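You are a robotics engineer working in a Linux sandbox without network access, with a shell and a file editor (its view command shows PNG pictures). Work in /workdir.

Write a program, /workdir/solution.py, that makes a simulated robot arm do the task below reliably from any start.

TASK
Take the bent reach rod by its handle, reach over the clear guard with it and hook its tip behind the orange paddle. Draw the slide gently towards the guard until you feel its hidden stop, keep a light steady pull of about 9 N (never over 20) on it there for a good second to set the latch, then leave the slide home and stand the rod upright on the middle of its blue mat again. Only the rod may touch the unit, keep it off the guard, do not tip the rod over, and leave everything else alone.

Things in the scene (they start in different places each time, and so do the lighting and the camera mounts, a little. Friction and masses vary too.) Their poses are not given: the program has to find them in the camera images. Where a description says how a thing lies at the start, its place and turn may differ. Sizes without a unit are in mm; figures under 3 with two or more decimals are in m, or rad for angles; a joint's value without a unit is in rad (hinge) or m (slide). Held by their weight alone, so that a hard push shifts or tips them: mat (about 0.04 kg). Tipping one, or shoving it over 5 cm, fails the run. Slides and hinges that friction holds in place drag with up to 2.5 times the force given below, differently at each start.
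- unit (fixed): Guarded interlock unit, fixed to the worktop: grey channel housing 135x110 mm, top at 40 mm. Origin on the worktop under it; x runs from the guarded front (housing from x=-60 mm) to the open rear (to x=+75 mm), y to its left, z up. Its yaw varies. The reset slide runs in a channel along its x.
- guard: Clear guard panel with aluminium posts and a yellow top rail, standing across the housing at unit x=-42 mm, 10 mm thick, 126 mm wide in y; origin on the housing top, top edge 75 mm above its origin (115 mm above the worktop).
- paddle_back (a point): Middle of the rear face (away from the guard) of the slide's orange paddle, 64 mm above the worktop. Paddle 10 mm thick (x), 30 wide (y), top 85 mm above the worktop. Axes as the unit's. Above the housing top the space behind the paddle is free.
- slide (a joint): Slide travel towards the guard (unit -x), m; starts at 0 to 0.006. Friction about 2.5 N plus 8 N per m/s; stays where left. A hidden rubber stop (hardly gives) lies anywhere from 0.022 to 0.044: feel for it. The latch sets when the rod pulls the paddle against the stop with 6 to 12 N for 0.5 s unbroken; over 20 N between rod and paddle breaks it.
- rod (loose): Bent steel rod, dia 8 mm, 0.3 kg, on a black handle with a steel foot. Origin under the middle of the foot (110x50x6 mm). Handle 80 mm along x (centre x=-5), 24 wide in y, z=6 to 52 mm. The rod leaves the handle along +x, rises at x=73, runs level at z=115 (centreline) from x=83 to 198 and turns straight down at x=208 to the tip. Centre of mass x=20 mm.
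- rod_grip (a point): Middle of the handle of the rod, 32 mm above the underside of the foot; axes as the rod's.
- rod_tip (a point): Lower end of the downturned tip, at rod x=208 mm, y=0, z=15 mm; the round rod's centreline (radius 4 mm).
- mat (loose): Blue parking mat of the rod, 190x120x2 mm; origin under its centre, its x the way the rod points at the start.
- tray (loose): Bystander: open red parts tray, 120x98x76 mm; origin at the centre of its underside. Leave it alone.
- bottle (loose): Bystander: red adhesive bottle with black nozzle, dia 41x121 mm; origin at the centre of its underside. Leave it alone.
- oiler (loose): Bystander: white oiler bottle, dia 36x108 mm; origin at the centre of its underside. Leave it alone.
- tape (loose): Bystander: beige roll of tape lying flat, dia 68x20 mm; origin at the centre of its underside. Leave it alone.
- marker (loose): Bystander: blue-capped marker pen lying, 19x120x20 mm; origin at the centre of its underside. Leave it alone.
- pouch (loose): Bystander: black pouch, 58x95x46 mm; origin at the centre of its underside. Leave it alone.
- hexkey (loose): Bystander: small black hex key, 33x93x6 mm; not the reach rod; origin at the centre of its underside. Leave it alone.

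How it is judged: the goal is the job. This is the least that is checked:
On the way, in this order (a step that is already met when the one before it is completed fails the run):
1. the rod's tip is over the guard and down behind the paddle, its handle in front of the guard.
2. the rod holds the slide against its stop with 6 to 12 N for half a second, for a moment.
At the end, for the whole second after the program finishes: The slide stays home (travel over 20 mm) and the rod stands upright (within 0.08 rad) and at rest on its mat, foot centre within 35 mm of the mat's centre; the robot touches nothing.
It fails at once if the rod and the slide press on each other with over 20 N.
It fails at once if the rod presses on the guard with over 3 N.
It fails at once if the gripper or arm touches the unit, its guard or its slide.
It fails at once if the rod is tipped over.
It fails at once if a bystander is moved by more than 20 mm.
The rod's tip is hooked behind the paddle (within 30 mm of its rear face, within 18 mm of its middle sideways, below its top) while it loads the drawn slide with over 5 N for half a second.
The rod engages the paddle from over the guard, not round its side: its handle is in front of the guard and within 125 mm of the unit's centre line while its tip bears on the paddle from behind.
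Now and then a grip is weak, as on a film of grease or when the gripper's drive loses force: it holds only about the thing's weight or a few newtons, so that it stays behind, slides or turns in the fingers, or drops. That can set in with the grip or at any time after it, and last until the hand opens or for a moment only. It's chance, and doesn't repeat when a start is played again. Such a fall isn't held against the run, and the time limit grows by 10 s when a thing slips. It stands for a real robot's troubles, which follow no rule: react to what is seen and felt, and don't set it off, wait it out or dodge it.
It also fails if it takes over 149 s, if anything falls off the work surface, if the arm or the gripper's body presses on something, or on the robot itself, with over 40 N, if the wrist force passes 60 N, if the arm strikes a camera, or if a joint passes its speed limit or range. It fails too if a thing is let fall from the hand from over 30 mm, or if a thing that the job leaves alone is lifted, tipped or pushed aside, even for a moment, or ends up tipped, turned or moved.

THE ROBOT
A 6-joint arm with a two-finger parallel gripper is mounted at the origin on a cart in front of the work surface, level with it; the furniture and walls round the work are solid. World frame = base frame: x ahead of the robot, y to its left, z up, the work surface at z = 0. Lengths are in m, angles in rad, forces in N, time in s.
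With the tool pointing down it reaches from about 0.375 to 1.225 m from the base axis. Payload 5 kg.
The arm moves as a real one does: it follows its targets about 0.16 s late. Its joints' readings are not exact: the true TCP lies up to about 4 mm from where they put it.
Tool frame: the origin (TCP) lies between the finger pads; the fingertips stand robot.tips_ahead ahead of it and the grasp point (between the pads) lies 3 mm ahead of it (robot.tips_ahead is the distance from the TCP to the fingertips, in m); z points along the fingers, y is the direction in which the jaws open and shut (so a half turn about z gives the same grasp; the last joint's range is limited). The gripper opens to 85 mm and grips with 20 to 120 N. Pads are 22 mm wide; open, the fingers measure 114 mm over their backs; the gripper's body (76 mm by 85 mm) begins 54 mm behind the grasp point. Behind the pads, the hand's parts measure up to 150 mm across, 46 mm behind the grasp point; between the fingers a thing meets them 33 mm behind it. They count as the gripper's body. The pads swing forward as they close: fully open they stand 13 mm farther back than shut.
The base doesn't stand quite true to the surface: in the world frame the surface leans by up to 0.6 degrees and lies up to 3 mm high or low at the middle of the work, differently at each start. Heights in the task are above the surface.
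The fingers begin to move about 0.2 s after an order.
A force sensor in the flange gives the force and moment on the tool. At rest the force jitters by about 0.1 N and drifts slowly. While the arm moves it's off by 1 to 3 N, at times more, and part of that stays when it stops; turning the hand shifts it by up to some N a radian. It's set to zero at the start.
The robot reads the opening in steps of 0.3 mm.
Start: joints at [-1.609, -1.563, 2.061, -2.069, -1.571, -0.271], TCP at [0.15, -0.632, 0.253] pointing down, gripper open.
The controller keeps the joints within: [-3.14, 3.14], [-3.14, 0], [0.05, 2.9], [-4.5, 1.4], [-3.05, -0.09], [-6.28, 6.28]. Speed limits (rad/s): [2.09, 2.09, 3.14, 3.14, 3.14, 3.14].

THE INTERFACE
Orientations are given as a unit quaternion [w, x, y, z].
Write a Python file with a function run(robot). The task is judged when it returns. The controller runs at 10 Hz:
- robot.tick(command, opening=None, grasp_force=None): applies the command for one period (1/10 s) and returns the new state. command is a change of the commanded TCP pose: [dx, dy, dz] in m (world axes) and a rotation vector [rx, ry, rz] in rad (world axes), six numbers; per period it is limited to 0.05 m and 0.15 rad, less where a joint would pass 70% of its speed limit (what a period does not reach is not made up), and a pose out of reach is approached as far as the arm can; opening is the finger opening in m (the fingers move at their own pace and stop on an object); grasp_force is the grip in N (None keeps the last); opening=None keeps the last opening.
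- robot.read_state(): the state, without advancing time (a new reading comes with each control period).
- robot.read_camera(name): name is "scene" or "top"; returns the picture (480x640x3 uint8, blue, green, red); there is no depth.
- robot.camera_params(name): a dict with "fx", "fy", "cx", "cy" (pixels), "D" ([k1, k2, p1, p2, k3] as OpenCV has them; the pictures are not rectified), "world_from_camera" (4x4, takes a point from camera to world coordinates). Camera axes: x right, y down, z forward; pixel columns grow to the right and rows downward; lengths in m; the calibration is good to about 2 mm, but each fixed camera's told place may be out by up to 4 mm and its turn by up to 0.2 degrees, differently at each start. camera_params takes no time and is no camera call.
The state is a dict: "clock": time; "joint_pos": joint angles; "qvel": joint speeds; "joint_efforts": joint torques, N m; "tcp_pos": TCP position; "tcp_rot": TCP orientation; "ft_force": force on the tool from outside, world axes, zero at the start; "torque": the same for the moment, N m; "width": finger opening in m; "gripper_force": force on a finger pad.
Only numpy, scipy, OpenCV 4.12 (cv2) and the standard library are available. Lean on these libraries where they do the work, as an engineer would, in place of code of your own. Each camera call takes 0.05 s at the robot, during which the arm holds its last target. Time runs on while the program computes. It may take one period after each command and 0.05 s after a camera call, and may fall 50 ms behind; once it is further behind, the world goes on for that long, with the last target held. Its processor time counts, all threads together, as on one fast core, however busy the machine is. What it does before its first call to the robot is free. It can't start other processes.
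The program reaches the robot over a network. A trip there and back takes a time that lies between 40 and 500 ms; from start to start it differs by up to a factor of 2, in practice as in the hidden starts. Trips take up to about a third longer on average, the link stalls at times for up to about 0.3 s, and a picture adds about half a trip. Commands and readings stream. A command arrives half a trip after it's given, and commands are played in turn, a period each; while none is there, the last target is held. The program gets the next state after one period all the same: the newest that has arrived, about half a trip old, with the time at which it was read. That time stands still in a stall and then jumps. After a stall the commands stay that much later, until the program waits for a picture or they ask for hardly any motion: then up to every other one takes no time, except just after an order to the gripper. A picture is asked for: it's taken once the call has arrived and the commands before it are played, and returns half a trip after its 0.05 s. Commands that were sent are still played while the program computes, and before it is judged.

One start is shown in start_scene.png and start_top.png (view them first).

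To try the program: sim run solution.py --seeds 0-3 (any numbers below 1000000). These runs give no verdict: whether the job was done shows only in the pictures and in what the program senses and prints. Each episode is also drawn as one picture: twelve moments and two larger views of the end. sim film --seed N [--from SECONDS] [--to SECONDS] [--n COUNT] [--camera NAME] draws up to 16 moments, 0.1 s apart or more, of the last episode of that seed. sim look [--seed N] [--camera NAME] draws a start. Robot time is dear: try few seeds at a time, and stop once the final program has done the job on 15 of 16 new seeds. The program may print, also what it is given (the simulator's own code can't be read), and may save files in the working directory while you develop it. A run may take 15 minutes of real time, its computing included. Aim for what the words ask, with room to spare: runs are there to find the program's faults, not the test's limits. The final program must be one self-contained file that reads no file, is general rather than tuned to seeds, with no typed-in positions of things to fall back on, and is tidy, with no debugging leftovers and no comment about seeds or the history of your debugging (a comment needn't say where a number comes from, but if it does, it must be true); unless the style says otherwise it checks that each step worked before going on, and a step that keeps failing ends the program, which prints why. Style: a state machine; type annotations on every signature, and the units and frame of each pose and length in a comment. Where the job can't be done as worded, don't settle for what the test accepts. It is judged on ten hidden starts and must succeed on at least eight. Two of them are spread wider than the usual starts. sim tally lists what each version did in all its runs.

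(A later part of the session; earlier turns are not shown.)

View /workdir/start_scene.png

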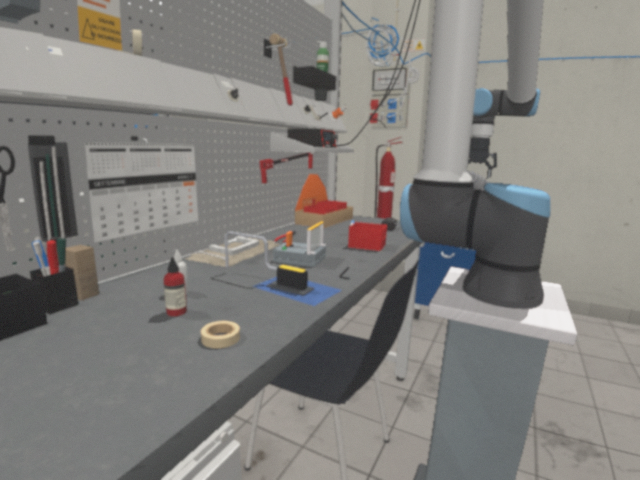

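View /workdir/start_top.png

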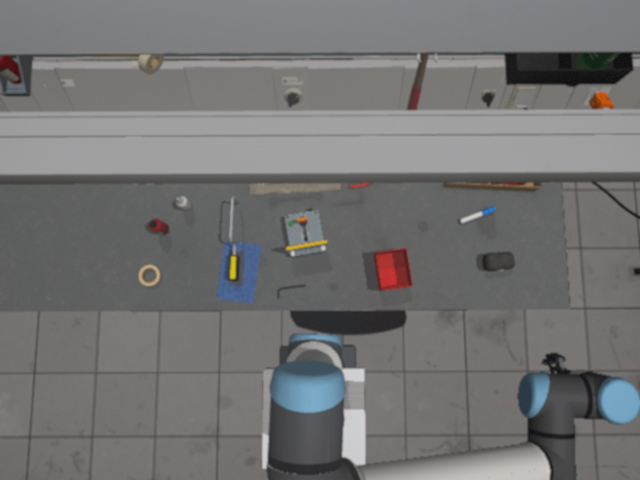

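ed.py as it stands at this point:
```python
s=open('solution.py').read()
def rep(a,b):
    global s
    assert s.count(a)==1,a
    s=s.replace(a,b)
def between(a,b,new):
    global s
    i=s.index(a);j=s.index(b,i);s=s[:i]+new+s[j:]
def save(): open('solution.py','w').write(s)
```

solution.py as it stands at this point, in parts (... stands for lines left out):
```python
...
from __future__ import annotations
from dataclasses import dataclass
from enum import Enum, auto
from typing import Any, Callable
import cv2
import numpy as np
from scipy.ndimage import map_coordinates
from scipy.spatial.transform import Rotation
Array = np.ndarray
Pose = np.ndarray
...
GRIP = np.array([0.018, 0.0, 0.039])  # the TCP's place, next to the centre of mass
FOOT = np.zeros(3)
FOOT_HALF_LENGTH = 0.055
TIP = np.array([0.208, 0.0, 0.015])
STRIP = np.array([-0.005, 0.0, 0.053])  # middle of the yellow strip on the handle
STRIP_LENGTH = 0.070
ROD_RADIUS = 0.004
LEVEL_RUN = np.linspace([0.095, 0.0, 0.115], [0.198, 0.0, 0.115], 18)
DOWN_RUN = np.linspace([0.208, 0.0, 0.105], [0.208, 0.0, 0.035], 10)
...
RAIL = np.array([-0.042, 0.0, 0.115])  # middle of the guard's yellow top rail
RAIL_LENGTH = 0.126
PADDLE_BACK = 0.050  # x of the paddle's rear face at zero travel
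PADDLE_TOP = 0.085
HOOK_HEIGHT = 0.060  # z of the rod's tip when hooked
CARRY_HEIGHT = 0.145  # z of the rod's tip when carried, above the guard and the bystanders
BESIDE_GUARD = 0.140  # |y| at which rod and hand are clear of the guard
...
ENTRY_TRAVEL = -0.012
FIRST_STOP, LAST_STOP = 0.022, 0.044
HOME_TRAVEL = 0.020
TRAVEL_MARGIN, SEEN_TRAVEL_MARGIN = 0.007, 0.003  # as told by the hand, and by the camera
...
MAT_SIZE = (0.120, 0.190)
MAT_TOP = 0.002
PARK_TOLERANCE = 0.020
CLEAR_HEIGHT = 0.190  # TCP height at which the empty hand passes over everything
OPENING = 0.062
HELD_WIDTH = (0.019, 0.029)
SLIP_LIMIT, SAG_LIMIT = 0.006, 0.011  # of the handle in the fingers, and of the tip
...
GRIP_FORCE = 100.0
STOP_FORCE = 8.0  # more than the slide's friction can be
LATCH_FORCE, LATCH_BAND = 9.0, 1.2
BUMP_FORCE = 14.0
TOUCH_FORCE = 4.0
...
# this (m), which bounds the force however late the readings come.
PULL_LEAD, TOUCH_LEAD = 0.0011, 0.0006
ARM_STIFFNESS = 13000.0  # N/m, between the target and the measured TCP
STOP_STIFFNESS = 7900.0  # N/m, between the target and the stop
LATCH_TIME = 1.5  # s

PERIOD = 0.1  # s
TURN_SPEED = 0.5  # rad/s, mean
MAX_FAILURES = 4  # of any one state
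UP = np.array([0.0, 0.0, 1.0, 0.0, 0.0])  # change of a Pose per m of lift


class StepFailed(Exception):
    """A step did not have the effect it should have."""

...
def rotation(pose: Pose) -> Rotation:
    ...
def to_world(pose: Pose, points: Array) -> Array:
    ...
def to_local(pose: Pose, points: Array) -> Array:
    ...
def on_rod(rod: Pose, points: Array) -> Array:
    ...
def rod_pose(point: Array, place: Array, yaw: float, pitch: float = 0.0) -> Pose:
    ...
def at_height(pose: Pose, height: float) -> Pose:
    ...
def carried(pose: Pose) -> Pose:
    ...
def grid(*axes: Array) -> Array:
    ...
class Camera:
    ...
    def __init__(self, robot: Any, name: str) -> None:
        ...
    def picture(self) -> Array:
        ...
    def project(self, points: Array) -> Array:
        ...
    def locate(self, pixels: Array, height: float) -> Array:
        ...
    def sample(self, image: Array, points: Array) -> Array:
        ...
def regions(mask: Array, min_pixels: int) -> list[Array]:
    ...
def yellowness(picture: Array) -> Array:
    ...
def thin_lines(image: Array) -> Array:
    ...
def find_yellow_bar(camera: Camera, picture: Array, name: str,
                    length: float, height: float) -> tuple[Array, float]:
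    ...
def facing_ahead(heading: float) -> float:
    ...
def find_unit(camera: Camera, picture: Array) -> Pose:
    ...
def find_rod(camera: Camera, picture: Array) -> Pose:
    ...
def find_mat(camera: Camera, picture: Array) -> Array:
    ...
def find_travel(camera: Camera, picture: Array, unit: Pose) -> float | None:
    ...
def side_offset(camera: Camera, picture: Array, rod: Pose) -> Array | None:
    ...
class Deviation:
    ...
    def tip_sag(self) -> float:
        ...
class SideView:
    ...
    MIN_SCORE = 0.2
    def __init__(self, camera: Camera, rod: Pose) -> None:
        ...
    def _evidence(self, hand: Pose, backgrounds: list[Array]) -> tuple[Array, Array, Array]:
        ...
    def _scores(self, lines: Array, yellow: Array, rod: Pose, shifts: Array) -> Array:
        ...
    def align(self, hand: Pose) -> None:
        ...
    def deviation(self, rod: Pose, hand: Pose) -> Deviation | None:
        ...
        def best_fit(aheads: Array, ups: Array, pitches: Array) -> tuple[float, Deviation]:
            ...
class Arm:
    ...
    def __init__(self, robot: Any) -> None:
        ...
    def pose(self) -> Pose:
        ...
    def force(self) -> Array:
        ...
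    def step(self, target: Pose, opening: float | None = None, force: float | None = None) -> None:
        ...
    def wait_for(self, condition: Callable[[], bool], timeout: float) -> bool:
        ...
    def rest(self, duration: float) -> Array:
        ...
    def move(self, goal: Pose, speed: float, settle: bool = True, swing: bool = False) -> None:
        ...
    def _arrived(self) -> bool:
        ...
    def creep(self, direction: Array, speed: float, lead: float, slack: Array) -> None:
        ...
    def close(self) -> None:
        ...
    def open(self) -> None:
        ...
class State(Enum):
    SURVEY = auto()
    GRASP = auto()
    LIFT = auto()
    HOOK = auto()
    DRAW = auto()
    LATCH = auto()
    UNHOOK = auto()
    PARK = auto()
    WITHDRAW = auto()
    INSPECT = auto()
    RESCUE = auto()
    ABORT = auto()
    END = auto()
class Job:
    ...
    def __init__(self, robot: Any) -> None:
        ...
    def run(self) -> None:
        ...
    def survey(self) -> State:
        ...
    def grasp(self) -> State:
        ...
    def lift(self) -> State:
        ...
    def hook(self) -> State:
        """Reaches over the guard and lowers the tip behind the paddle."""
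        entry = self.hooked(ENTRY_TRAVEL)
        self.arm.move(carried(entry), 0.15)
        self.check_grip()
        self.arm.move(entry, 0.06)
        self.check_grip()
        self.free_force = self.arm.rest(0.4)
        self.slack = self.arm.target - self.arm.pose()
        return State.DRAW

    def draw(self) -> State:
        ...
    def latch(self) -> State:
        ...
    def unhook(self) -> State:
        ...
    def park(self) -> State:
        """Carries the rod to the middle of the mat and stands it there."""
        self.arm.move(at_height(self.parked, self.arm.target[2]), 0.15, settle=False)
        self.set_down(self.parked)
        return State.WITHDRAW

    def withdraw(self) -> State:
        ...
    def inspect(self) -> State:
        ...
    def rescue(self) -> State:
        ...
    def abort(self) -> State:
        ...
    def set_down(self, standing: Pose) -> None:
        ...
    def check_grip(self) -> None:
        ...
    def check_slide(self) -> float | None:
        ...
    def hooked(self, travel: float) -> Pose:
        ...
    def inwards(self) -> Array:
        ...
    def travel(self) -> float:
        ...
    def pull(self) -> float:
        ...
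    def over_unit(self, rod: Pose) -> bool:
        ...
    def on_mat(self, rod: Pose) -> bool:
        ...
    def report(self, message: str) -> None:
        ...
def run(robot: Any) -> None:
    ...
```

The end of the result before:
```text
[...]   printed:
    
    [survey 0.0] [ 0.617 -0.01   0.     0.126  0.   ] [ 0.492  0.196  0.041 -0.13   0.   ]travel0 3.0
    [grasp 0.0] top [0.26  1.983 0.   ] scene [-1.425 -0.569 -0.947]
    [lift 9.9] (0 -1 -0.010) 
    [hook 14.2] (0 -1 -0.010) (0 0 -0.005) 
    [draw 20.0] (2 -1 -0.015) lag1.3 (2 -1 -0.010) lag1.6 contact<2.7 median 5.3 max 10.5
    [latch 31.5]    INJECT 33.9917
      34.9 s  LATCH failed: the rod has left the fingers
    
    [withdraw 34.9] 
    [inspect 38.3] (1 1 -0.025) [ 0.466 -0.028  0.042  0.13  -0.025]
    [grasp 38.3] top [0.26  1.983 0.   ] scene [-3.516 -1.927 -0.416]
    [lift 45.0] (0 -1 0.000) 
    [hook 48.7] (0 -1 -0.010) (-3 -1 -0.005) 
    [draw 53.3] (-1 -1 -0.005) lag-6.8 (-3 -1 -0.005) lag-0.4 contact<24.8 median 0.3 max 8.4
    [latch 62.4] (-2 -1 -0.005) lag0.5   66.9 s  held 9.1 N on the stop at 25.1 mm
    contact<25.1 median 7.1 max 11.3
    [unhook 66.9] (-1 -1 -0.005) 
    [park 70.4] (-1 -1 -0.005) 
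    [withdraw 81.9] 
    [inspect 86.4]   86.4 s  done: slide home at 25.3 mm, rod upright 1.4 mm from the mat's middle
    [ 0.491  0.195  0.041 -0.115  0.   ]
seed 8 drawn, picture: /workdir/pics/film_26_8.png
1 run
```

```bash
cd /workdir; sim film --seed 7 --from 16.1 --to 17.2 --n 12 | tee f.txt; cp $(grep -o '/workdir.*png' f.txt) z2.png
```

View /workdir/pics/film_25_7.png

View /workdir/z2.png

```text
picture: /workdir/pics/part_1_7.png
```

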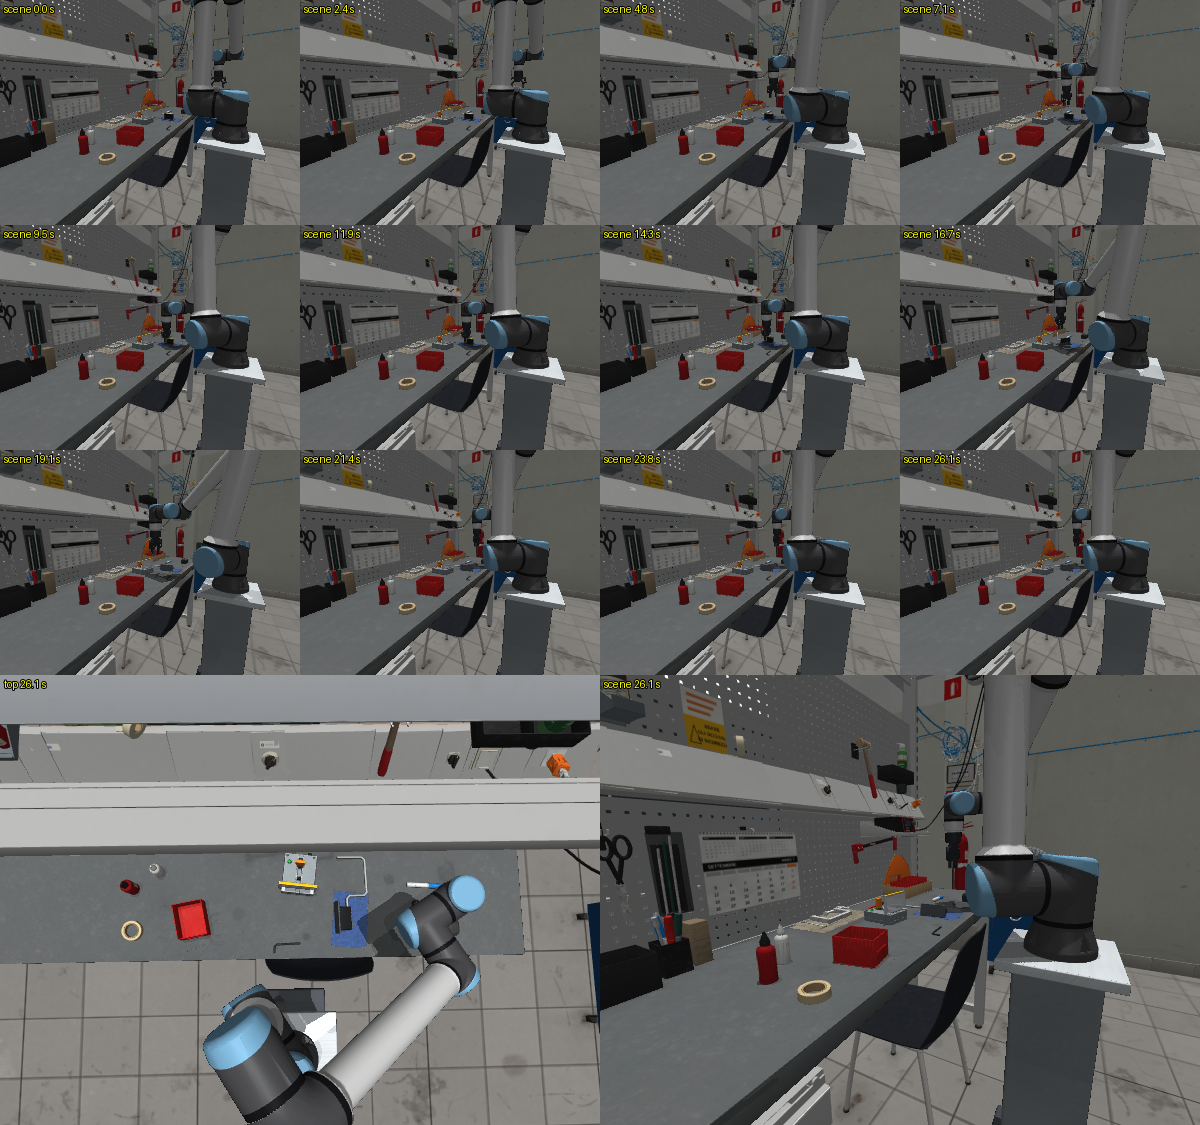

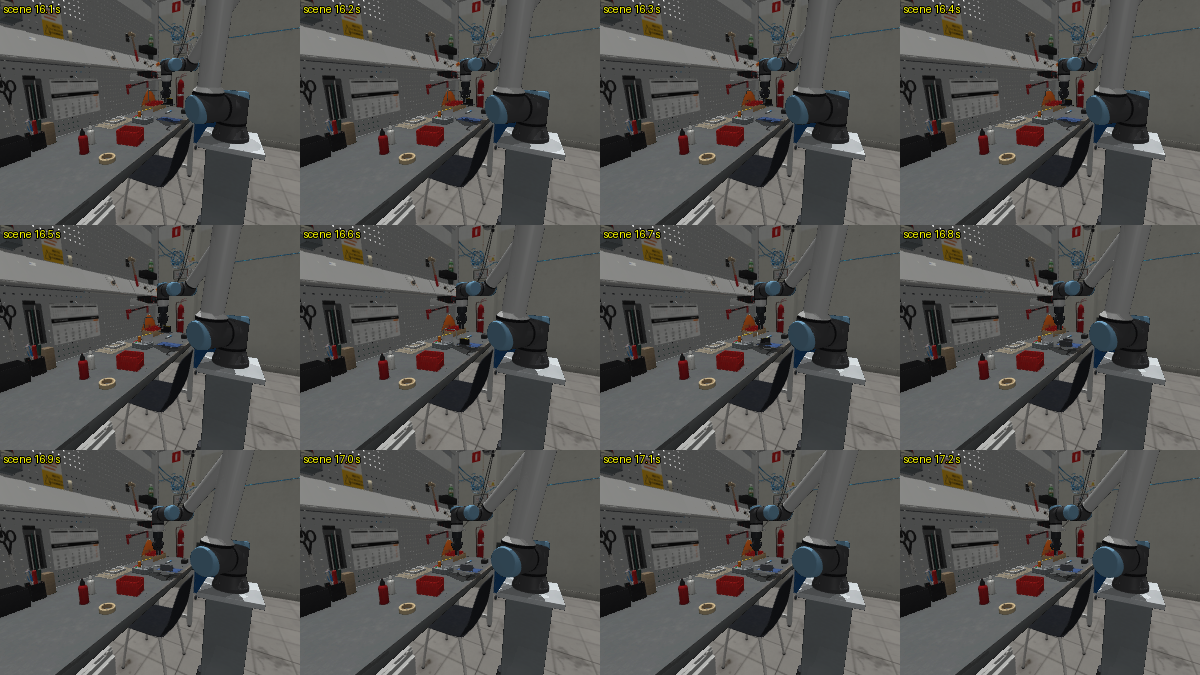

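```bash
cd /workdir; python3 - <<'E'
from ed import *
rep('self.arm.move(carried(entry), 0.15)','self.arm.move(carried(entry), CARRY_SPEED)')
rep('self.arm.target[2]), 0.15, settle=False)','self.arm.target[2]), CARRY_SPEED, settle=False)')
rep('TURN_SPEED = 0.5  # rad/s, mean\n','CARRY_SPEED = 0.10  # m/s, mean\nTURN_SPEED = 0.5  # rad/s, mean\n')
save()
E
cat solution.py; awk 'length>100' solution.py
```

```text
"""Set the latch of the guarded unit with the reach rod, then park the rod on its mat.

Units are m, rad, N and s; picture coordinates are pixels (column, row).
A Pose is [x, y, z, yaw, pitch] in the world frame; a positive pitch lowers its x axis.
The hand's Pose is that of the TCP, with the fingers pointing down at zero pitch. The rod's
Pose is that of its point GRIP, so the two are equal while the rod is properly held.
"""
from __future__ import annotations

from dataclasses import dataclass
from enum import Enum, auto
from typing import Any, Callable

import cv2
import numpy as np
from scipy.ndimage import map_coordinates
from scipy.spatial.transform import Rotation

Array = np.ndarray
Pose = np.ndarray

# Rod: m, rod frame (origin under the middle of the foot, x towards the tip, z up).
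GRIP = np.array([0.018, 0.0, 0.039])  # the TCP's place, next to the centre of mass
FOOT = np.zeros(3)
FOOT_HALF_LENGTH = 0.055
TIP = np.array([0.208, 0.0, 0.015])
STRIP = np.array([-0.005, 0.0, 0.053])  # middle of the yellow strip on the handle
STRIP_LENGTH = 0.070
ROD_RADIUS = 0.004
LEVEL_RUN = np.linspace([0.095, 0.0, 0.115], [0.198, 0.0, 0.115], 18)
DOWN_RUN = np.linspace([0.208, 0.0, 0.105], [0.208, 0.0, 0.035], 10)

# Unit: m, unit frame (origin on the worktop, x from the guard to the rear, z up).
RAIL = np.array([-0.042, 0.0, 0.115])  # middle of the guard's yellow top rail
RAIL_LENGTH = 0.126
PADDLE_BACK = 0.050  # x of the paddle's rear face at zero travel
PADDLE_TOP = 0.085
HOOK_HEIGHT = 0.060  # z of the rod's tip when hooked
CARRY_HEIGHT = 0.145  # z of the rod's tip when carried, above the guard and the bystanders
BESIDE_GUARD = 0.140  # |y| at which rod and hand are clear of the guard

# Places of the hook, as the slide travel at which it would touch the paddle: m, unit -x.
ENTRY_TRAVEL = -0.012
FIRST_STOP, LAST_STOP = 0.022, 0.044
HOME_TRAVEL = 0.020
TRAVEL_MARGIN, SEEN_TRAVEL_MARGIN = 0.007, 0.003  # as told by the hand, and by the camera

# Mat and hand: m; heights are world z.
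MAT_SIZE = (0.120, 0.190)
MAT_TOP = 0.002
PARK_TOLERANCE = 0.020
CLEAR_HEIGHT = 0.190  # TCP height at which the empty hand passes over everything
OPENING = 0.062
HELD_WIDTH = (0.019, 0.029)
SLIP_LIMIT, SAG_LIMIT = 0.006, 0.011  # of the handle in the fingers, and of the tip

# Forces: N.
GRIP_FORCE = 100.0
STOP_FORCE = 8.0  # more than the slide's friction can be
LATCH_FORCE, LATCH_BAND = 9.0, 1.2
BUMP_FORCE = 14.0
TOUCH_FORCE = 4.0

# When feeling for the stop or the ground, the target leads the measured TCP by no more than
# this (m), which bounds the force however late the readings come.
PULL_LEAD, TOUCH_LEAD = 0.0011, 0.0006
ARM_STIFFNESS = 13000.0  # N/m, between the target and the measured TCP
STOP_STIFFNESS = 7900.0  # N/m, between the target and the stop
LATCH_TIME = 1.5  # s

PERIOD = 0.1  # s
CARRY_SPEED = 0.10  # m/s, mean
TURN_SPEED = 0.5  # rad/s, mean
MAX_FAILURES = 4  # of any one state
UP = np.array([0.0, 0.0, 1.0, 0.0, 0.0])  # change of a Pose per m of lift


class StepFailed(Exception):
    """A step did not have the effect it should have."""


# ------------------------------------------------------------------ geometry

def rotation(pose: Pose) -> Rotation:
    """Orientation of a pose in the world frame."""
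    return Rotation.from_euler("ZY", pose[3:])


def to_world(pose: Pose, points: Array) -> Array:
    """Points (m) from the frame of a pose to the world frame."""
    return points @ rotation(pose).as_matrix().T + pose[:3]


def to_local(pose: Pose, points: Array) -> Array:
    """Points (m) from the world frame to the frame of a pose."""
    return (points - pose[:3]) @ rotation(pose).as_matrix()


def on_rod(rod: Pose, points: Array) -> Array:
    """Points (m) from the rod frame to the world frame."""
    return to_world(rod, points - GRIP)


def rod_pose(point: Array, place: Array, yaw: float, pitch: float = 0.0) -> Pose:
    """The rod's pose that puts `point` (m, rod frame) at `place` (m, world)."""
    return np.r_[to_world(np.r_[place, yaw, pitch], GRIP - point), yaw, pitch]


def at_height(pose: Pose, height: float) -> Pose:
    """The same pose at another world z (m)."""
    return pose + UP * (height - pose[2])


def carried(pose: Pose) -> Pose:
    """The rod's pose above `pose`, with the tip at carrying height."""
    return at_height(pose, CARRY_HEIGHT + GRIP[2] - TIP[2])


def grid(*axes: Array) -> Array:
    """Every combination of the axes' values, one to a row."""
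    return np.stack(np.meshgrid(*axes, indexing="ij"), -1).reshape(-1, len(axes))


# -------------------------------------------------------------------- vision

class Camera:
    """A fixed camera and its calibration."""

    def __init__(self, robot: Any, name: str) -> None:
        params = robot.camera_params(name)
        self.robot, self.name = robot, name
        self.matrix = np.array([[params["fx"], 0.0, params["cx"]],
                                [0.0, params["fy"], params["cy"]], [0.0, 0.0, 1.0]])
        self.distortion = np.array(params["D"], float)
        frame = np.array(params["world_from_camera"], float)
        self.axes, self.position = frame[:3, :3], frame[:3, 3]  # world frame; m

    def picture(self) -> Array:
        """A new picture, with the lens distortion taken out."""
        return cv2.undistort(self.robot.read_camera(self.name), self.matrix, self.distortion)

    def project(self, points: Array) -> Array:
        """Pixels of points (m, world)."""
        scaled = (points - self.position) @ (self.axes @ self.matrix.T)
        return scaled[..., :2] / scaled[..., 2:]

    def locate(self, pixels: Array, height: float) -> Array:
        """Points (m, world) seen at the pixels, given their world z (m)."""
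        rays = np.c_[pixels, np.ones(len(pixels))] @ np.linalg.inv(self.matrix).T @ self.axes.T
        return self.position + rays * (height - self.position[2]) / rays[:, 2:]

    def sample(self, image: Array, points: Array) -> Array:
        """Values of a one-channel image where points (m, world) appear."""
        pixels = self.project(points)
        return map_coordinates(image, [pixels[..., 1], pixels[..., 0]], order=1)


def regions(mask: Array, min_pixels: int) -> list[Array]:
    """The connected parts of a mask, each as a mask."""
    count, labels, stats, _ = cv2.connectedComponentsWithStats(mask.astype(np.uint8))
    return [(labels == i).astype(np.uint8) for i in range(1, count)
            if stats[i, cv2.CC_STAT_AREA] >= min_pixels]


def yellowness(picture: Array) -> Array:
    """Saturation (0 to 1) of the yellow pixels, which shadows hardly change."""
    blue, green, red = cv2.split(picture.astype(np.float32))
    return np.clip((np.minimum(red, green) - blue) / (red + 20), 0, 1) * (green > 0.65 * red)


def thin_lines(image: Array) -> Array:
    """Evidence (0 to 1) of bright lines no wider than the rod in a one-channel image."""
    lines = cv2.morphologyEx(cv2.GaussianBlur(image, (0, 0), 0.7), cv2.MORPH_TOPHAT,
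                             cv2.getStructuringElement(cv2.MORPH_ELLIPSE, (9, 9)))
    return cv2.GaussianBlur(lines / (lines + 25), (0, 0), 0.7)


def find_yellow_bar(camera: Camera, picture: Array, name: str,
                    length: float, height: float) -> tuple[Array, float]:
    """Middle (m, world) and heading (rad, world, modulo pi) of a level yellow bar.

    `length` (m) is the bar's and `height` (m) is the world z of its top.
    """
    blue, green, red = cv2.split(picture.astype(np.float32))
    strength = np.minimum(red, green) - blue
    bars = []
    for region in regions(yellowness(picture) > 0.35, 30):
        pixels = cv2.findNonZero(cv2.dilate(region, np.ones((5, 5))))[:, 0]
        weights = strength[pixels[:, 1], pixels[:, 0]]
        weights = np.clip(weights / weights.max() - 0.1, 0, 0.5)
        points = camera.locate(pixels, height)
        variances, directions = np.linalg.eigh(np.cov(points[:, :2].T, aweights=weights))
        across, along = np.sqrt(12 * variances)
        misfit = abs(along / length - 1)
        if misfit < 0.15 and across < 0.026:
            bars.append((misfit, np.average(points, 0, weights),
                         float(np.arctan2(directions[1, 1], directions[0, 1]))))
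    if not bars:
        raise StepFailed(f"cannot see {name}")
    return min(bars, key=lambda bar: bar[0])[1:]


def facing_ahead(heading: float) -> float:
    """Of a line's two headings (rad, world), the one that points away from the robot."""
    return (heading + np.pi / 2) % np.pi - np.pi / 2


def find_unit(camera: Camera, picture: Array) -> Pose:
    """The unit's pose, from the guard's rail in a picture from above."""
    middle, heading = find_yellow_bar(camera, picture, "the guard's rail", RAIL_LENGTH, RAIL[2])
    angles = [facing_ahead(heading + np.pi / 2), 0.0]
    return np.r_[to_world(np.r_[middle, angles], -RAIL), angles]


def find_rod(camera: Camera, picture: Array) -> Pose:
    """The standing rod's pose, from its handle in a picture from above."""
    middle, heading = find_yellow_bar(camera, picture, "the top of the rod's handle",
                                      STRIP_LENGTH, STRIP[2] + MAT_TOP)
    return rod_pose(STRIP, middle, facing_ahead(heading))


def find_mat(camera: Camera, picture: Array) -> Array:
    """The middle of the mat's top (m, world) in a picture from above."""
    blue, _, red = cv2.split(picture.astype(np.float32))
    mask = ((blue - red) / (blue + 20) > 0.25).astype(np.uint8)
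    for region in regions(cv2.morphologyEx(mask, cv2.MORPH_CLOSE, np.ones((7, 7))), 500):
        points = camera.locate(cv2.findNonZero(region)[:, 0], MAT_TOP)
        middle, size, _ = cv2.minAreaRect(points[:, :2].astype(np.float32))
        if np.allclose(sorted(size), MAT_SIZE, atol=0.02):
            return np.r_[middle, MAT_TOP]
    raise StepFailed("cannot see the mat")


def find_travel(camera: Camera, picture: Array, unit: Pose) -> float | None:
    """The slide's travel (m), from the paddle's rear edge seen from above; None if hidden."""
    blue, green, red = cv2.split(picture.astype(np.float32))
    travels = np.arange(-0.010, LAST_STOP + 0.020, 0.00025)
    points = grid(PADDLE_BACK - travels, np.linspace(-0.010, 0.010, 9), np.array([PADDLE_TOP]))
    orange = camera.sample(red - blue, to_world(unit, points)).reshape(len(travels), -1).mean(1)
    if np.ptp(orange) < 40:
        return None
    return float(travels[np.argmax(orange > (orange.min() + orange.max()) / 2)])


def side_offset(camera: Camera, picture: Array, rod: Pose) -> Array | None:
    """Sideways shift (m, world) of the level run from `rod`, seen from above; None if hidden."""
    lines = thin_lines(picture.min(2).astype(np.float32))
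    shifts = np.outer(np.arange(-0.014, 0.0141, 0.0005), rotation(rod).apply([0, 1, 0]))
    scores = camera.sample(lines, on_rod(rod, LEVEL_RUN) + shifts[:, None]).mean(1)
    return shifts[np.argmax(scores)] if np.ptp(scores) > 0.12 else None


@dataclass
class Deviation:
    """The rod's shift along x and z (m) and its turn about y (rad), in its expected frame."""
    ahead: float
    up: float
    pitch: float

    def tip_sag(self) -> float:
        """How much lower (m) the tip is than expected."""
        return (TIP[0] - GRIP[0]) * np.sin(self.pitch) - self.up


class SideView:
    """Fits the rod's shape to the pictures of a camera that sees it from the side."""

    MIN_SCORE = 0.2

    def __init__(self, camera: Camera, rod: Pose) -> None:
        """Takes the background picture and paints the standing rod out of it."""
        self.camera = camera
        # All points in m, rod frame. Only the strip's part behind the fingers is used.
        self.steel = np.vstack([LEVEL_RUN + [0.0, 0.0, 0.002], DOWN_RUN])  # lit from above
        along = np.linspace(-0.031, 0.0, 4)
        inside = grid(along, np.array([-0.005, 0.005]), np.zeros(1))
        around = np.vstack([grid(along, np.array([-0.016, 0.016]), np.zeros(1)),
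                            grid(np.array([-0.041]), np.array([-0.005, 0.005]), np.zeros(1))])
        self.strip = STRIP + np.vstack([inside, around])
        self.strip_weights = np.r_[np.full(8, 0.12), np.full(8, -0.04), np.full(2, -0.12)]
        sides = np.array([-1.0, 1.0])
        self.hand = GRIP + np.vstack([grid(0.012 * sides, 0.030 * sides, np.array([-0.022])),
                                      grid(0.020 * sides, 0.075 * sides, np.array([0.070])),
                                      grid(0.035 * sides, 0.035 * sides, np.array([0.05, 0.2]))])
        riser = np.array([[0.073, 0.0, 0.042], [0.073, 0.0, 0.112]])
        outline = camera.project(on_rod(rod, np.vstack([riser, self.steel, TIP])))
        self.first = camera.picture()
        mask = np.zeros(self.first.shape[:2], np.uint8)
        cv2.polylines(mask, [np.round(outline).astype(np.int32)], False, 1, 9)
        self.without_rod = cv2.inpaint(self.first, mask, 3, cv2.INPAINT_TELEA)

    def _evidence(self, hand: Pose, backgrounds: list[Array]) -> tuple[Array, Array, Array]:
        """From a new picture: thin things that all backgrounds lack, yellow, and the hand."""
        picture = self.camera.picture()
        change = np.min([cv2.absdiff(picture, other).max(2) for other in backgrounds], 0)
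        lines = thin_lines(change.astype(np.float32))
        hidden = np.zeros_like(lines)
        corners = np.round(self.camera.project(on_rod(hand, self.hand))).astype(np.int32)
        cv2.fillConvexPoly(hidden, cv2.convexHull(corners), 1.0)
        lines[hidden > 0] = 0.1  # speaks neither for nor against the rod being there
        return lines, cv2.GaussianBlur(yellowness(picture), (0, 0), 0.7), hidden

    def _scores(self, lines: Array, yellow: Array, rod: Pose, shifts: Array) -> Array:
        """How well the rod fits when moved by each of the shifts (m, world)."""
        steel = self.camera.sample(lines, on_rod(rod, self.steel) + shifts[:, None])
        strip = self.camera.sample(yellow, on_rod(rod, self.strip) + shifts[:, None])
        return steel.mean(1) + strip @ self.strip_weights - np.linalg.norm(shifts, axis=1)

    def align(self, hand: Pose) -> None:
        """Corrects the camera's place so that it sees the freshly gripped rod in the hand."""
        lines, yellow, _ = self._evidence(hand, [self.without_rod])
        steps = np.arange(-0.015, 0.0151, 0.0005)
        shifts = grid(steps, steps) @ self.camera.axes[:, :2].T
        scores = self._scores(lines, yellow, hand, shifts)
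        if scores.max() >= self.MIN_SCORE:
            self.camera.position = self.camera.position - shifts[np.argmax(scores)]

    def deviation(self, rod: Pose, hand: Pose) -> Deviation | None:
        """How the rod now lies relative to the pose `rod`; None if it cannot be seen."""
        lines, yellow, hidden = self._evidence(hand, [self.first, self.without_rod])

        def best_fit(aheads: Array, ups: Array, pitches: Array) -> tuple[float, Deviation]:
            local = grid(aheads, np.zeros(1), ups)
            shifts = rotation(rod).apply(local)
< truncated lines 325-419 >
...tween the two when the hand is free and at rest.
        """
        room = lead - (self.target - self.pose() - slack) @ direction
        self.step(self.target + direction * np.clip(room, 0.0, speed * PERIOD))

    def close(self) -> None:
        """Grips the handle, and gives way in yaw if that presses the tip against something."""
        free = self.state["torque"][2]
        self.step(self.target, 0.0, GRIP_FORCE)
        self.wait_for(lambda: self.state["width"] < HELD_WIDTH[1], 3.0)
        self.rest(0.4)
        if not HELD_WIDTH[0] < self.state["width"] < HELD_WIDTH[1]:
            raise StepFailed("the fingers did not close on the handle")
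        self.holding = True
        for _ in range(round(3.0 / PERIOD)):
            twist = self.state["torque"][2] - free  # N m
            if abs(twist) < 0.1:
                break
            self.step(self.target + [0.0, 0.0, 0.0, np.copysign(0.001, twist), 0.0])

    def open(self) -> None:
        """Opens the fingers."""
        self.holding = False
        self.step(self.target, OPENING)
        if not self.wait_for(lambda: self.state["width"] > OPENING - 0.008, 3.0):
            raise StepFailed("the fingers did not open")


# ------------------------------------------------------------- state machine

class State(Enum):
    SURVEY = auto()
    GRASP = auto()
    LIFT = auto()
    HOOK = auto()
    DRAW = auto()
    LATCH = auto()
    UNHOOK = auto()
    PARK = auto()
    WITHDRAW = auto()
    INSPECT = auto()
    RESCUE = auto()
    ABORT = auto()
    END = auto()


class Job:
    """The task. Each state has a method of its name that returns the next state."""

    # Set by the survey.
    unit: Pose
    rod: Pose  # where the rod was last seen standing
    parked: Pose  # the rod on the middle of its mat
    side_view: SideView
    # Set on hooking, with the rod free and at rest.
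    free_force: Array  # N, world axes
    slack: Array  # target minus measured Pose

    def __init__(self, robot: Any) -> None:
        self.arm = Arm(robot)
        self.top, self.scene = Camera(robot, "top"), Camera(robot, "scene")
        self.free_travel = FIRST_STOP  # m; the stop is known not to come before it
        self.top_aligned = False
        self.latched = False

    def run(self) -> None:
        """Steps through the states until the job is done or one of them keeps failing."""
        state = State.SURVEY
        failures = dict.fromkeys(State, 0)
        while state is not State.END:
            try:
                state = getattr(self, state.name.lower())()
            except StepFailed as reason:
                self.report(f"{state.name} failed: {reason}")
                failures[state] += 1
                if failures[state] == MAX_FAILURES:
                    self.report(f"giving up, {state.name} keeps failing: {reason}")
                    state = State.ABORT
                elif state not in (State.SURVEY, State.INSPECT):
                    state = State.RESCUE if self.arm.holding else State.WITHDRAW

    # States

    def survey(self) -> State:
        """Finds the unit, the rod and the mat."""
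        picture = self.top.picture()
        self.unit = find_unit(self.top, picture)
        self.rod = find_rod(self.top, picture)
        mat = find_mat(self.top, picture)
        to_tip = on_rod(self.rod, TIP) - mat  # the tip's first place is known to be free
        self.parked = rod_pose(FOOT, mat, np.arctan2(to_tip[1], to_tip[0]))
        self.side_view = SideView(self.scene, self.rod)
        return State.GRASP

    def grasp(self) -> State:
        """Takes the handle from above and aligns the cameras on the rod in the fingers."""
        self.arm.step(self.arm.target, OPENING)
        above = np.r_[to_world(self.rod, np.array([0.0, 0.0, 0.140])), self.rod[3:]]
        self.arm.move(above, 0.28, swing=True)
        self.arm.move(self.rod, 0.07)
        self.arm.close()
        self.rod = self.arm.target
        self.side_view.align(self.rod)
        error = None if self.top_aligned else side_offset(self.top, self.top.picture(), self.rod)
        if error is not None:
            self.top.position = self.top.position - error
            self.unit[:3] -= error
            self.parked[:3] -= error
        self.top_aligned = True
        return State.LIFT

    def lift(self) -> State:
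        """Lifts the rod a little, sees that it came along, and raises it to carrying height."""
        self.arm.move(self.rod + 0.015 * UP, 0.025)
        self.check_grip()
        self.arm.move(carried(self.rod), 0.08, settle=False)
        return State.PARK if self.latched else State.HOOK

    def hook(self) -> State:
        """Reaches over the guard and lowers the tip behind the paddle."""
        entry = self.hooked(ENTRY_TRAVEL)
        self.arm.move(carried(entry), CARRY_SPEED)
        self.check_grip()
        self.arm.move(entry, 0.06)
        self.check_grip()
        self.free_force = self.arm.rest(0.4)
        self.slack = self.arm.target - self.arm.pose()
        return State.DRAW

    def draw(self) -> State:
        """Draws the slide until its stop is felt, creeping wherever the stop may be."""
        self.arm.move(self.hooked(self.free_travel - TRAVEL_MARGIN), 0.012)
        seen = self.check_slide()
        if seen is not None and seen < self.free_travel - SEEN_TRAVEL_MARGIN:
            rest_of_way = self.free_travel - SEEN_TRAVEL_MARGIN - seen
            self.arm.move(self.arm.target + rest_of_way * self.inwards(), 0.008)
        checked_at = self.travel()
        while self.pull() < STOP_FORCE:
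            if self.travel() > LAST_STOP + TRAVEL_MARGIN:
                raise StepFailed("no stop within the slide's travel")
            if self.travel() > checked_at + 0.006:
                self.check_slide()
                checked_at = self.travel()
            self.arm.creep(self.inwards(), 0.002, PULL_LEAD, self.slack)
        return State.LATCH

    def latch(self) -> State:
        """Zeroes the force just off the stop, then pulls on it steadily at a standstill."""
        arm, inwards = self.arm, self.inwards()
        lead = (arm.target - arm.pose() - self.slack) @ inwards
        squeeze = self.pull() * (1 / STOP_STIFFNESS - 1 / ARM_STIFFNESS)
        touching = arm.target - inwards * (lead + squeeze)
        arm.step(touching - inwards * 0.001)
        self.free_force = arm.rest(1.5)
        arm.move(touching + inwards * LATCH_FORCE / STOP_STIFFNESS, 0.003, settle=False)
        arm.rest(0.6)
        since, travel = arm.state["clock"], self.travel()
        for _ in range(round(7.0 / PERIOD)):
            lack = LATCH_FORCE - self.pull()
            if abs(lack) > LATCH_BAND or abs(self.travel() - travel) > 0.0002:
                since, travel = arm.state["clock"], self.travel()
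            elif arm.state["clock"] - since >= LATCH_TIME:
                self.check_slide()
                self.latched = True
                self.report(f"held {self.pull():.1f} N on the stop at {travel * 1e3:.1f} mm")
                return State.UNHOOK
            arm.step(arm.target + inwards * 0.06 * min(lack, 3.0) / STOP_STIFFNESS)
        raise StepFailed("the pull on the stop did not become steady")

    def unhook(self) -> State:
        """Backs the tip off the paddle and lifts it out."""
        self.arm.move(self.arm.target - 0.010 * self.inwards(), 0.015, settle=False)
        self.arm.move(carried(self.arm.target), 0.07)
        self.check_grip()
        return State.PARK

    def park(self) -> State:
        """Carries the rod to the middle of the mat and stands it there."""
        self.arm.move(at_height(self.parked, self.arm.target[2]), CARRY_SPEED, settle=False)
        self.set_down(self.parked)
        return State.WITHDRAW

    def withdraw(self) -> State:
        """Opens the hand and moves it up and to the right, out of both cameras' way."""
        self.arm.open()
        self.arm.move(at_height(self.arm.target, CLEAR_HEIGHT), 0.12, settle=False)
        aside = min(self.arm.target[1], self.parked[1], self.unit[1]) - 0.220  # m, world y
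        self.arm.move(np.array([self.parked[0], aside, CLEAR_HEIGHT, 0.0, 0.0]), 0.25)
        return State.INSPECT

    def inspect(self) -> State:
        """Looks at the released rod: either the job is done or the rod is to be taken again."""
        picture = self.top.picture()
        self.rod = find_rod(self.top, picture)
        if not self.on_mat(self.rod):
            seen = self.side_view.deviation(self.rod, self.arm.target)
            if seen is not None:
                pitch = seen.pitch if self.over_unit(self.rod) else 0.0  # the unit props the tip
                self.rod = at_height(rod_pose(STRIP, on_rod(self.rod, STRIP), self.rod[3], pitch),
                                     self.rod[2] + max(seen.up, -0.005))
            return State.GRASP
        travel = find_travel(self.top, picture, self.unit)
        if travel is not None and travel < HOME_TRAVEL - SEEN_TRAVEL_MARGIN:
            self.latched = False
        mat = find_mat(self.top, picture)
        self.parked = rod_pose(FOOT, mat, self.parked[3])
        miss = np.linalg.norm(mat - on_rod(self.rod, FOOT))
        if not self.latched or miss > PARK_TOLERANCE:
            return State.GRASP
        lean = side_offset(self.top, picture, self.rod)
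        if lean is None or np.linalg.norm(lean) > 0.007:
            raise StepFailed("the rod's level run is not seen above its handle's line")
        slide = "hidden" if travel is None else f"home at {travel * 1e3:.1f} mm"
        self.report(f"done: slide {slide}, rod upright {miss * 1e3:.1f} mm from the mat's middle")
        return State.END

    def rescue(self) -> State:
        """Takes a badly held rod to where it can stand, without raising it far."""
        arm = self.arm
        arm.rest(0.6)
        for place in (self.rod, self.parked):
            if np.linalg.norm((arm.target - place)[:2]) < 0.001:
                self.set_down(place)
                return State.WITHDRAW
        if self.over_unit(arm.target):
            arm.move(arm.target - 0.004 * self.inwards(), 0.015)
            seen = self.side_view.deviation(arm.target, arm.target)
            sag = 0.040 if seen is None else max(seen.tip_sag(), 0.0)
            height = max(arm.target[2], self.hooked(0.0)[2] + sag)
            arm.move(at_height(arm.target, height), 0.03, settle=False)
            beside = to_local(self.unit, arm.target[:3])
            beside[1] = np.copysign(BESIDE_GUARD, to_local(self.unit, self.parked[:3])[1])
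            arm.move(np.r_[to_world(self.unit, beside), arm.target[3:]], 0.07, settle=False)
        return State.PARK

    def abort(self) -> State:
        """Puts the rod down, if it is still in the hand, and ends the program."""
        try:
            if self.arm.holding:
                if self.rescue() is State.PARK:
                    self.park()
                self.withdraw()
        except StepFailed as reason:
            self.report(f"could not put the rod down: {reason}")
        return State.END

    # Helpers

    def set_down(self, standing: Pose) -> None:
        """Lowers the rod to about the pose `standing`, until the ground is felt."""
        arm = self.arm
        arm.move(at_height(standing, min(arm.target[2], standing[2] + 0.042)), 0.08)
        seen = self.side_view.deviation(arm.target, arm.target)
        gap = 0.002 if self.on_mat(self.rod) else 0.005  # m left to be felt through
        if seen is None:
            gap += SLIP_LIMIT
        elif arm.target[2] + seen.up < standing[2] + 0.003:
            return  # it has slid down in the fingers and stands already
        else:
            gap += max(-seen.up, 0.0) + FOOT_HALF_LENGTH * min(abs(seen.pitch), 0.15)
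        arm.move(at_height(standing, min(arm.target[2], standing[2] + gap)), 0.035)
        hanging = arm.rest(0.4)[2]
        slack = arm.target - arm.pose()
        for _ in range(round(15.0 / PERIOD)):
            if arm.force()[2] > hanging + TOUCH_FORCE or arm.target[2] < standing[2] - 0.006:
                return
            arm.creep(-UP, 0.002, TOUCH_LEAD, slack)
        raise StepFailed("the rod's foot did not meet the ground")

    def check_grip(self) -> None:
        """Checks that the pads press and that the rod has neither sunk nor turned in them."""
        if self.arm.state["gripper_force"] < GRIP_FORCE / 2:
            raise StepFailed(f"the grip has only {self.arm.state['gripper_force']:.0f} N")
        seen = self.side_view.deviation(self.arm.target, self.arm.target)
        if seen is None:
            if self.over_unit(self.arm.target):
                raise StepFailed("cannot see the rod in the hand")
        elif abs(seen.up) > SLIP_LIMIT or abs(seen.tip_sag()) > SAG_LIMIT:
            raise StepFailed(f"the rod slipped {-seen.up * 1e3:.0f} mm down in the fingers "
                             f"and turned {seen.pitch:.2f} rad")

    def check_slide(self) -> float | None:
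        """Sees that the paddle keeps up with the hand; returns its travel (m) unless hidden."""
        self.check_grip()
        seen = find_travel(self.top, self.top.picture(), self.unit)
        if seen is not None:
            self.free_travel = max(self.free_travel, min(seen, self.travel()))
            lag = (self.arm.target - self.hooked(seen)) @ self.inwards()
            if lag > TRAVEL_MARGIN:
                raise StepFailed(f"the paddle has stayed {lag * 1e3:.0f} mm behind the hand")
        return seen

    def hooked(self, travel: float) -> Pose:
        """The rod's pose with its hook on the paddle at a slide travel (m)."""
        tip = np.array([PADDLE_BACK + ROD_RADIUS - travel, 0.0, HOOK_HEIGHT])  # m, unit frame
        return rod_pose(TIP, to_world(self.unit, tip), self.unit[3])

    def inwards(self) -> Array:
        """The change of the hand's Pose per m of slide travel."""
        return np.r_[rotation(self.unit).apply([-1, 0, 0]), 0.0, 0.0]

    def travel(self) -> float:
        """The slide travel (m) that the hand's measured pose stands for."""
        return float((self.arm.pose() - self.hooked(0.0)) @ self.inwards())

    def pull(self) -> float:
        """The rod's pull on the paddle (N, towards the guard)."""
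        return float((self.free_force - self.arm.force()) @ self.inwards()[:3])

    def over_unit(self, rod: Pose) -> bool:
        """Whether the rod's tip is behind the guard and within its width."""
        x, y, _ = to_local(self.unit, on_rod(rod, TIP))
        return bool(x > RAIL[0] and abs(y) < RAIL_LENGTH / 2 + 0.010)

    def on_mat(self, rod: Pose) -> bool:
        """Whether the rod's handle is over the mat."""
        return bool(np.linalg.norm((rod - self.parked)[:2]) < MAT_SIZE[0] / 3)

    def report(self, message: str) -> None:
        """Prints a message with the robot's time."""
        print(f"{self.arm.state['clock']:6.1f} s  {message}")


def run(robot: Any) -> None:
    """Does the job."""
    Job(robot).run()
```

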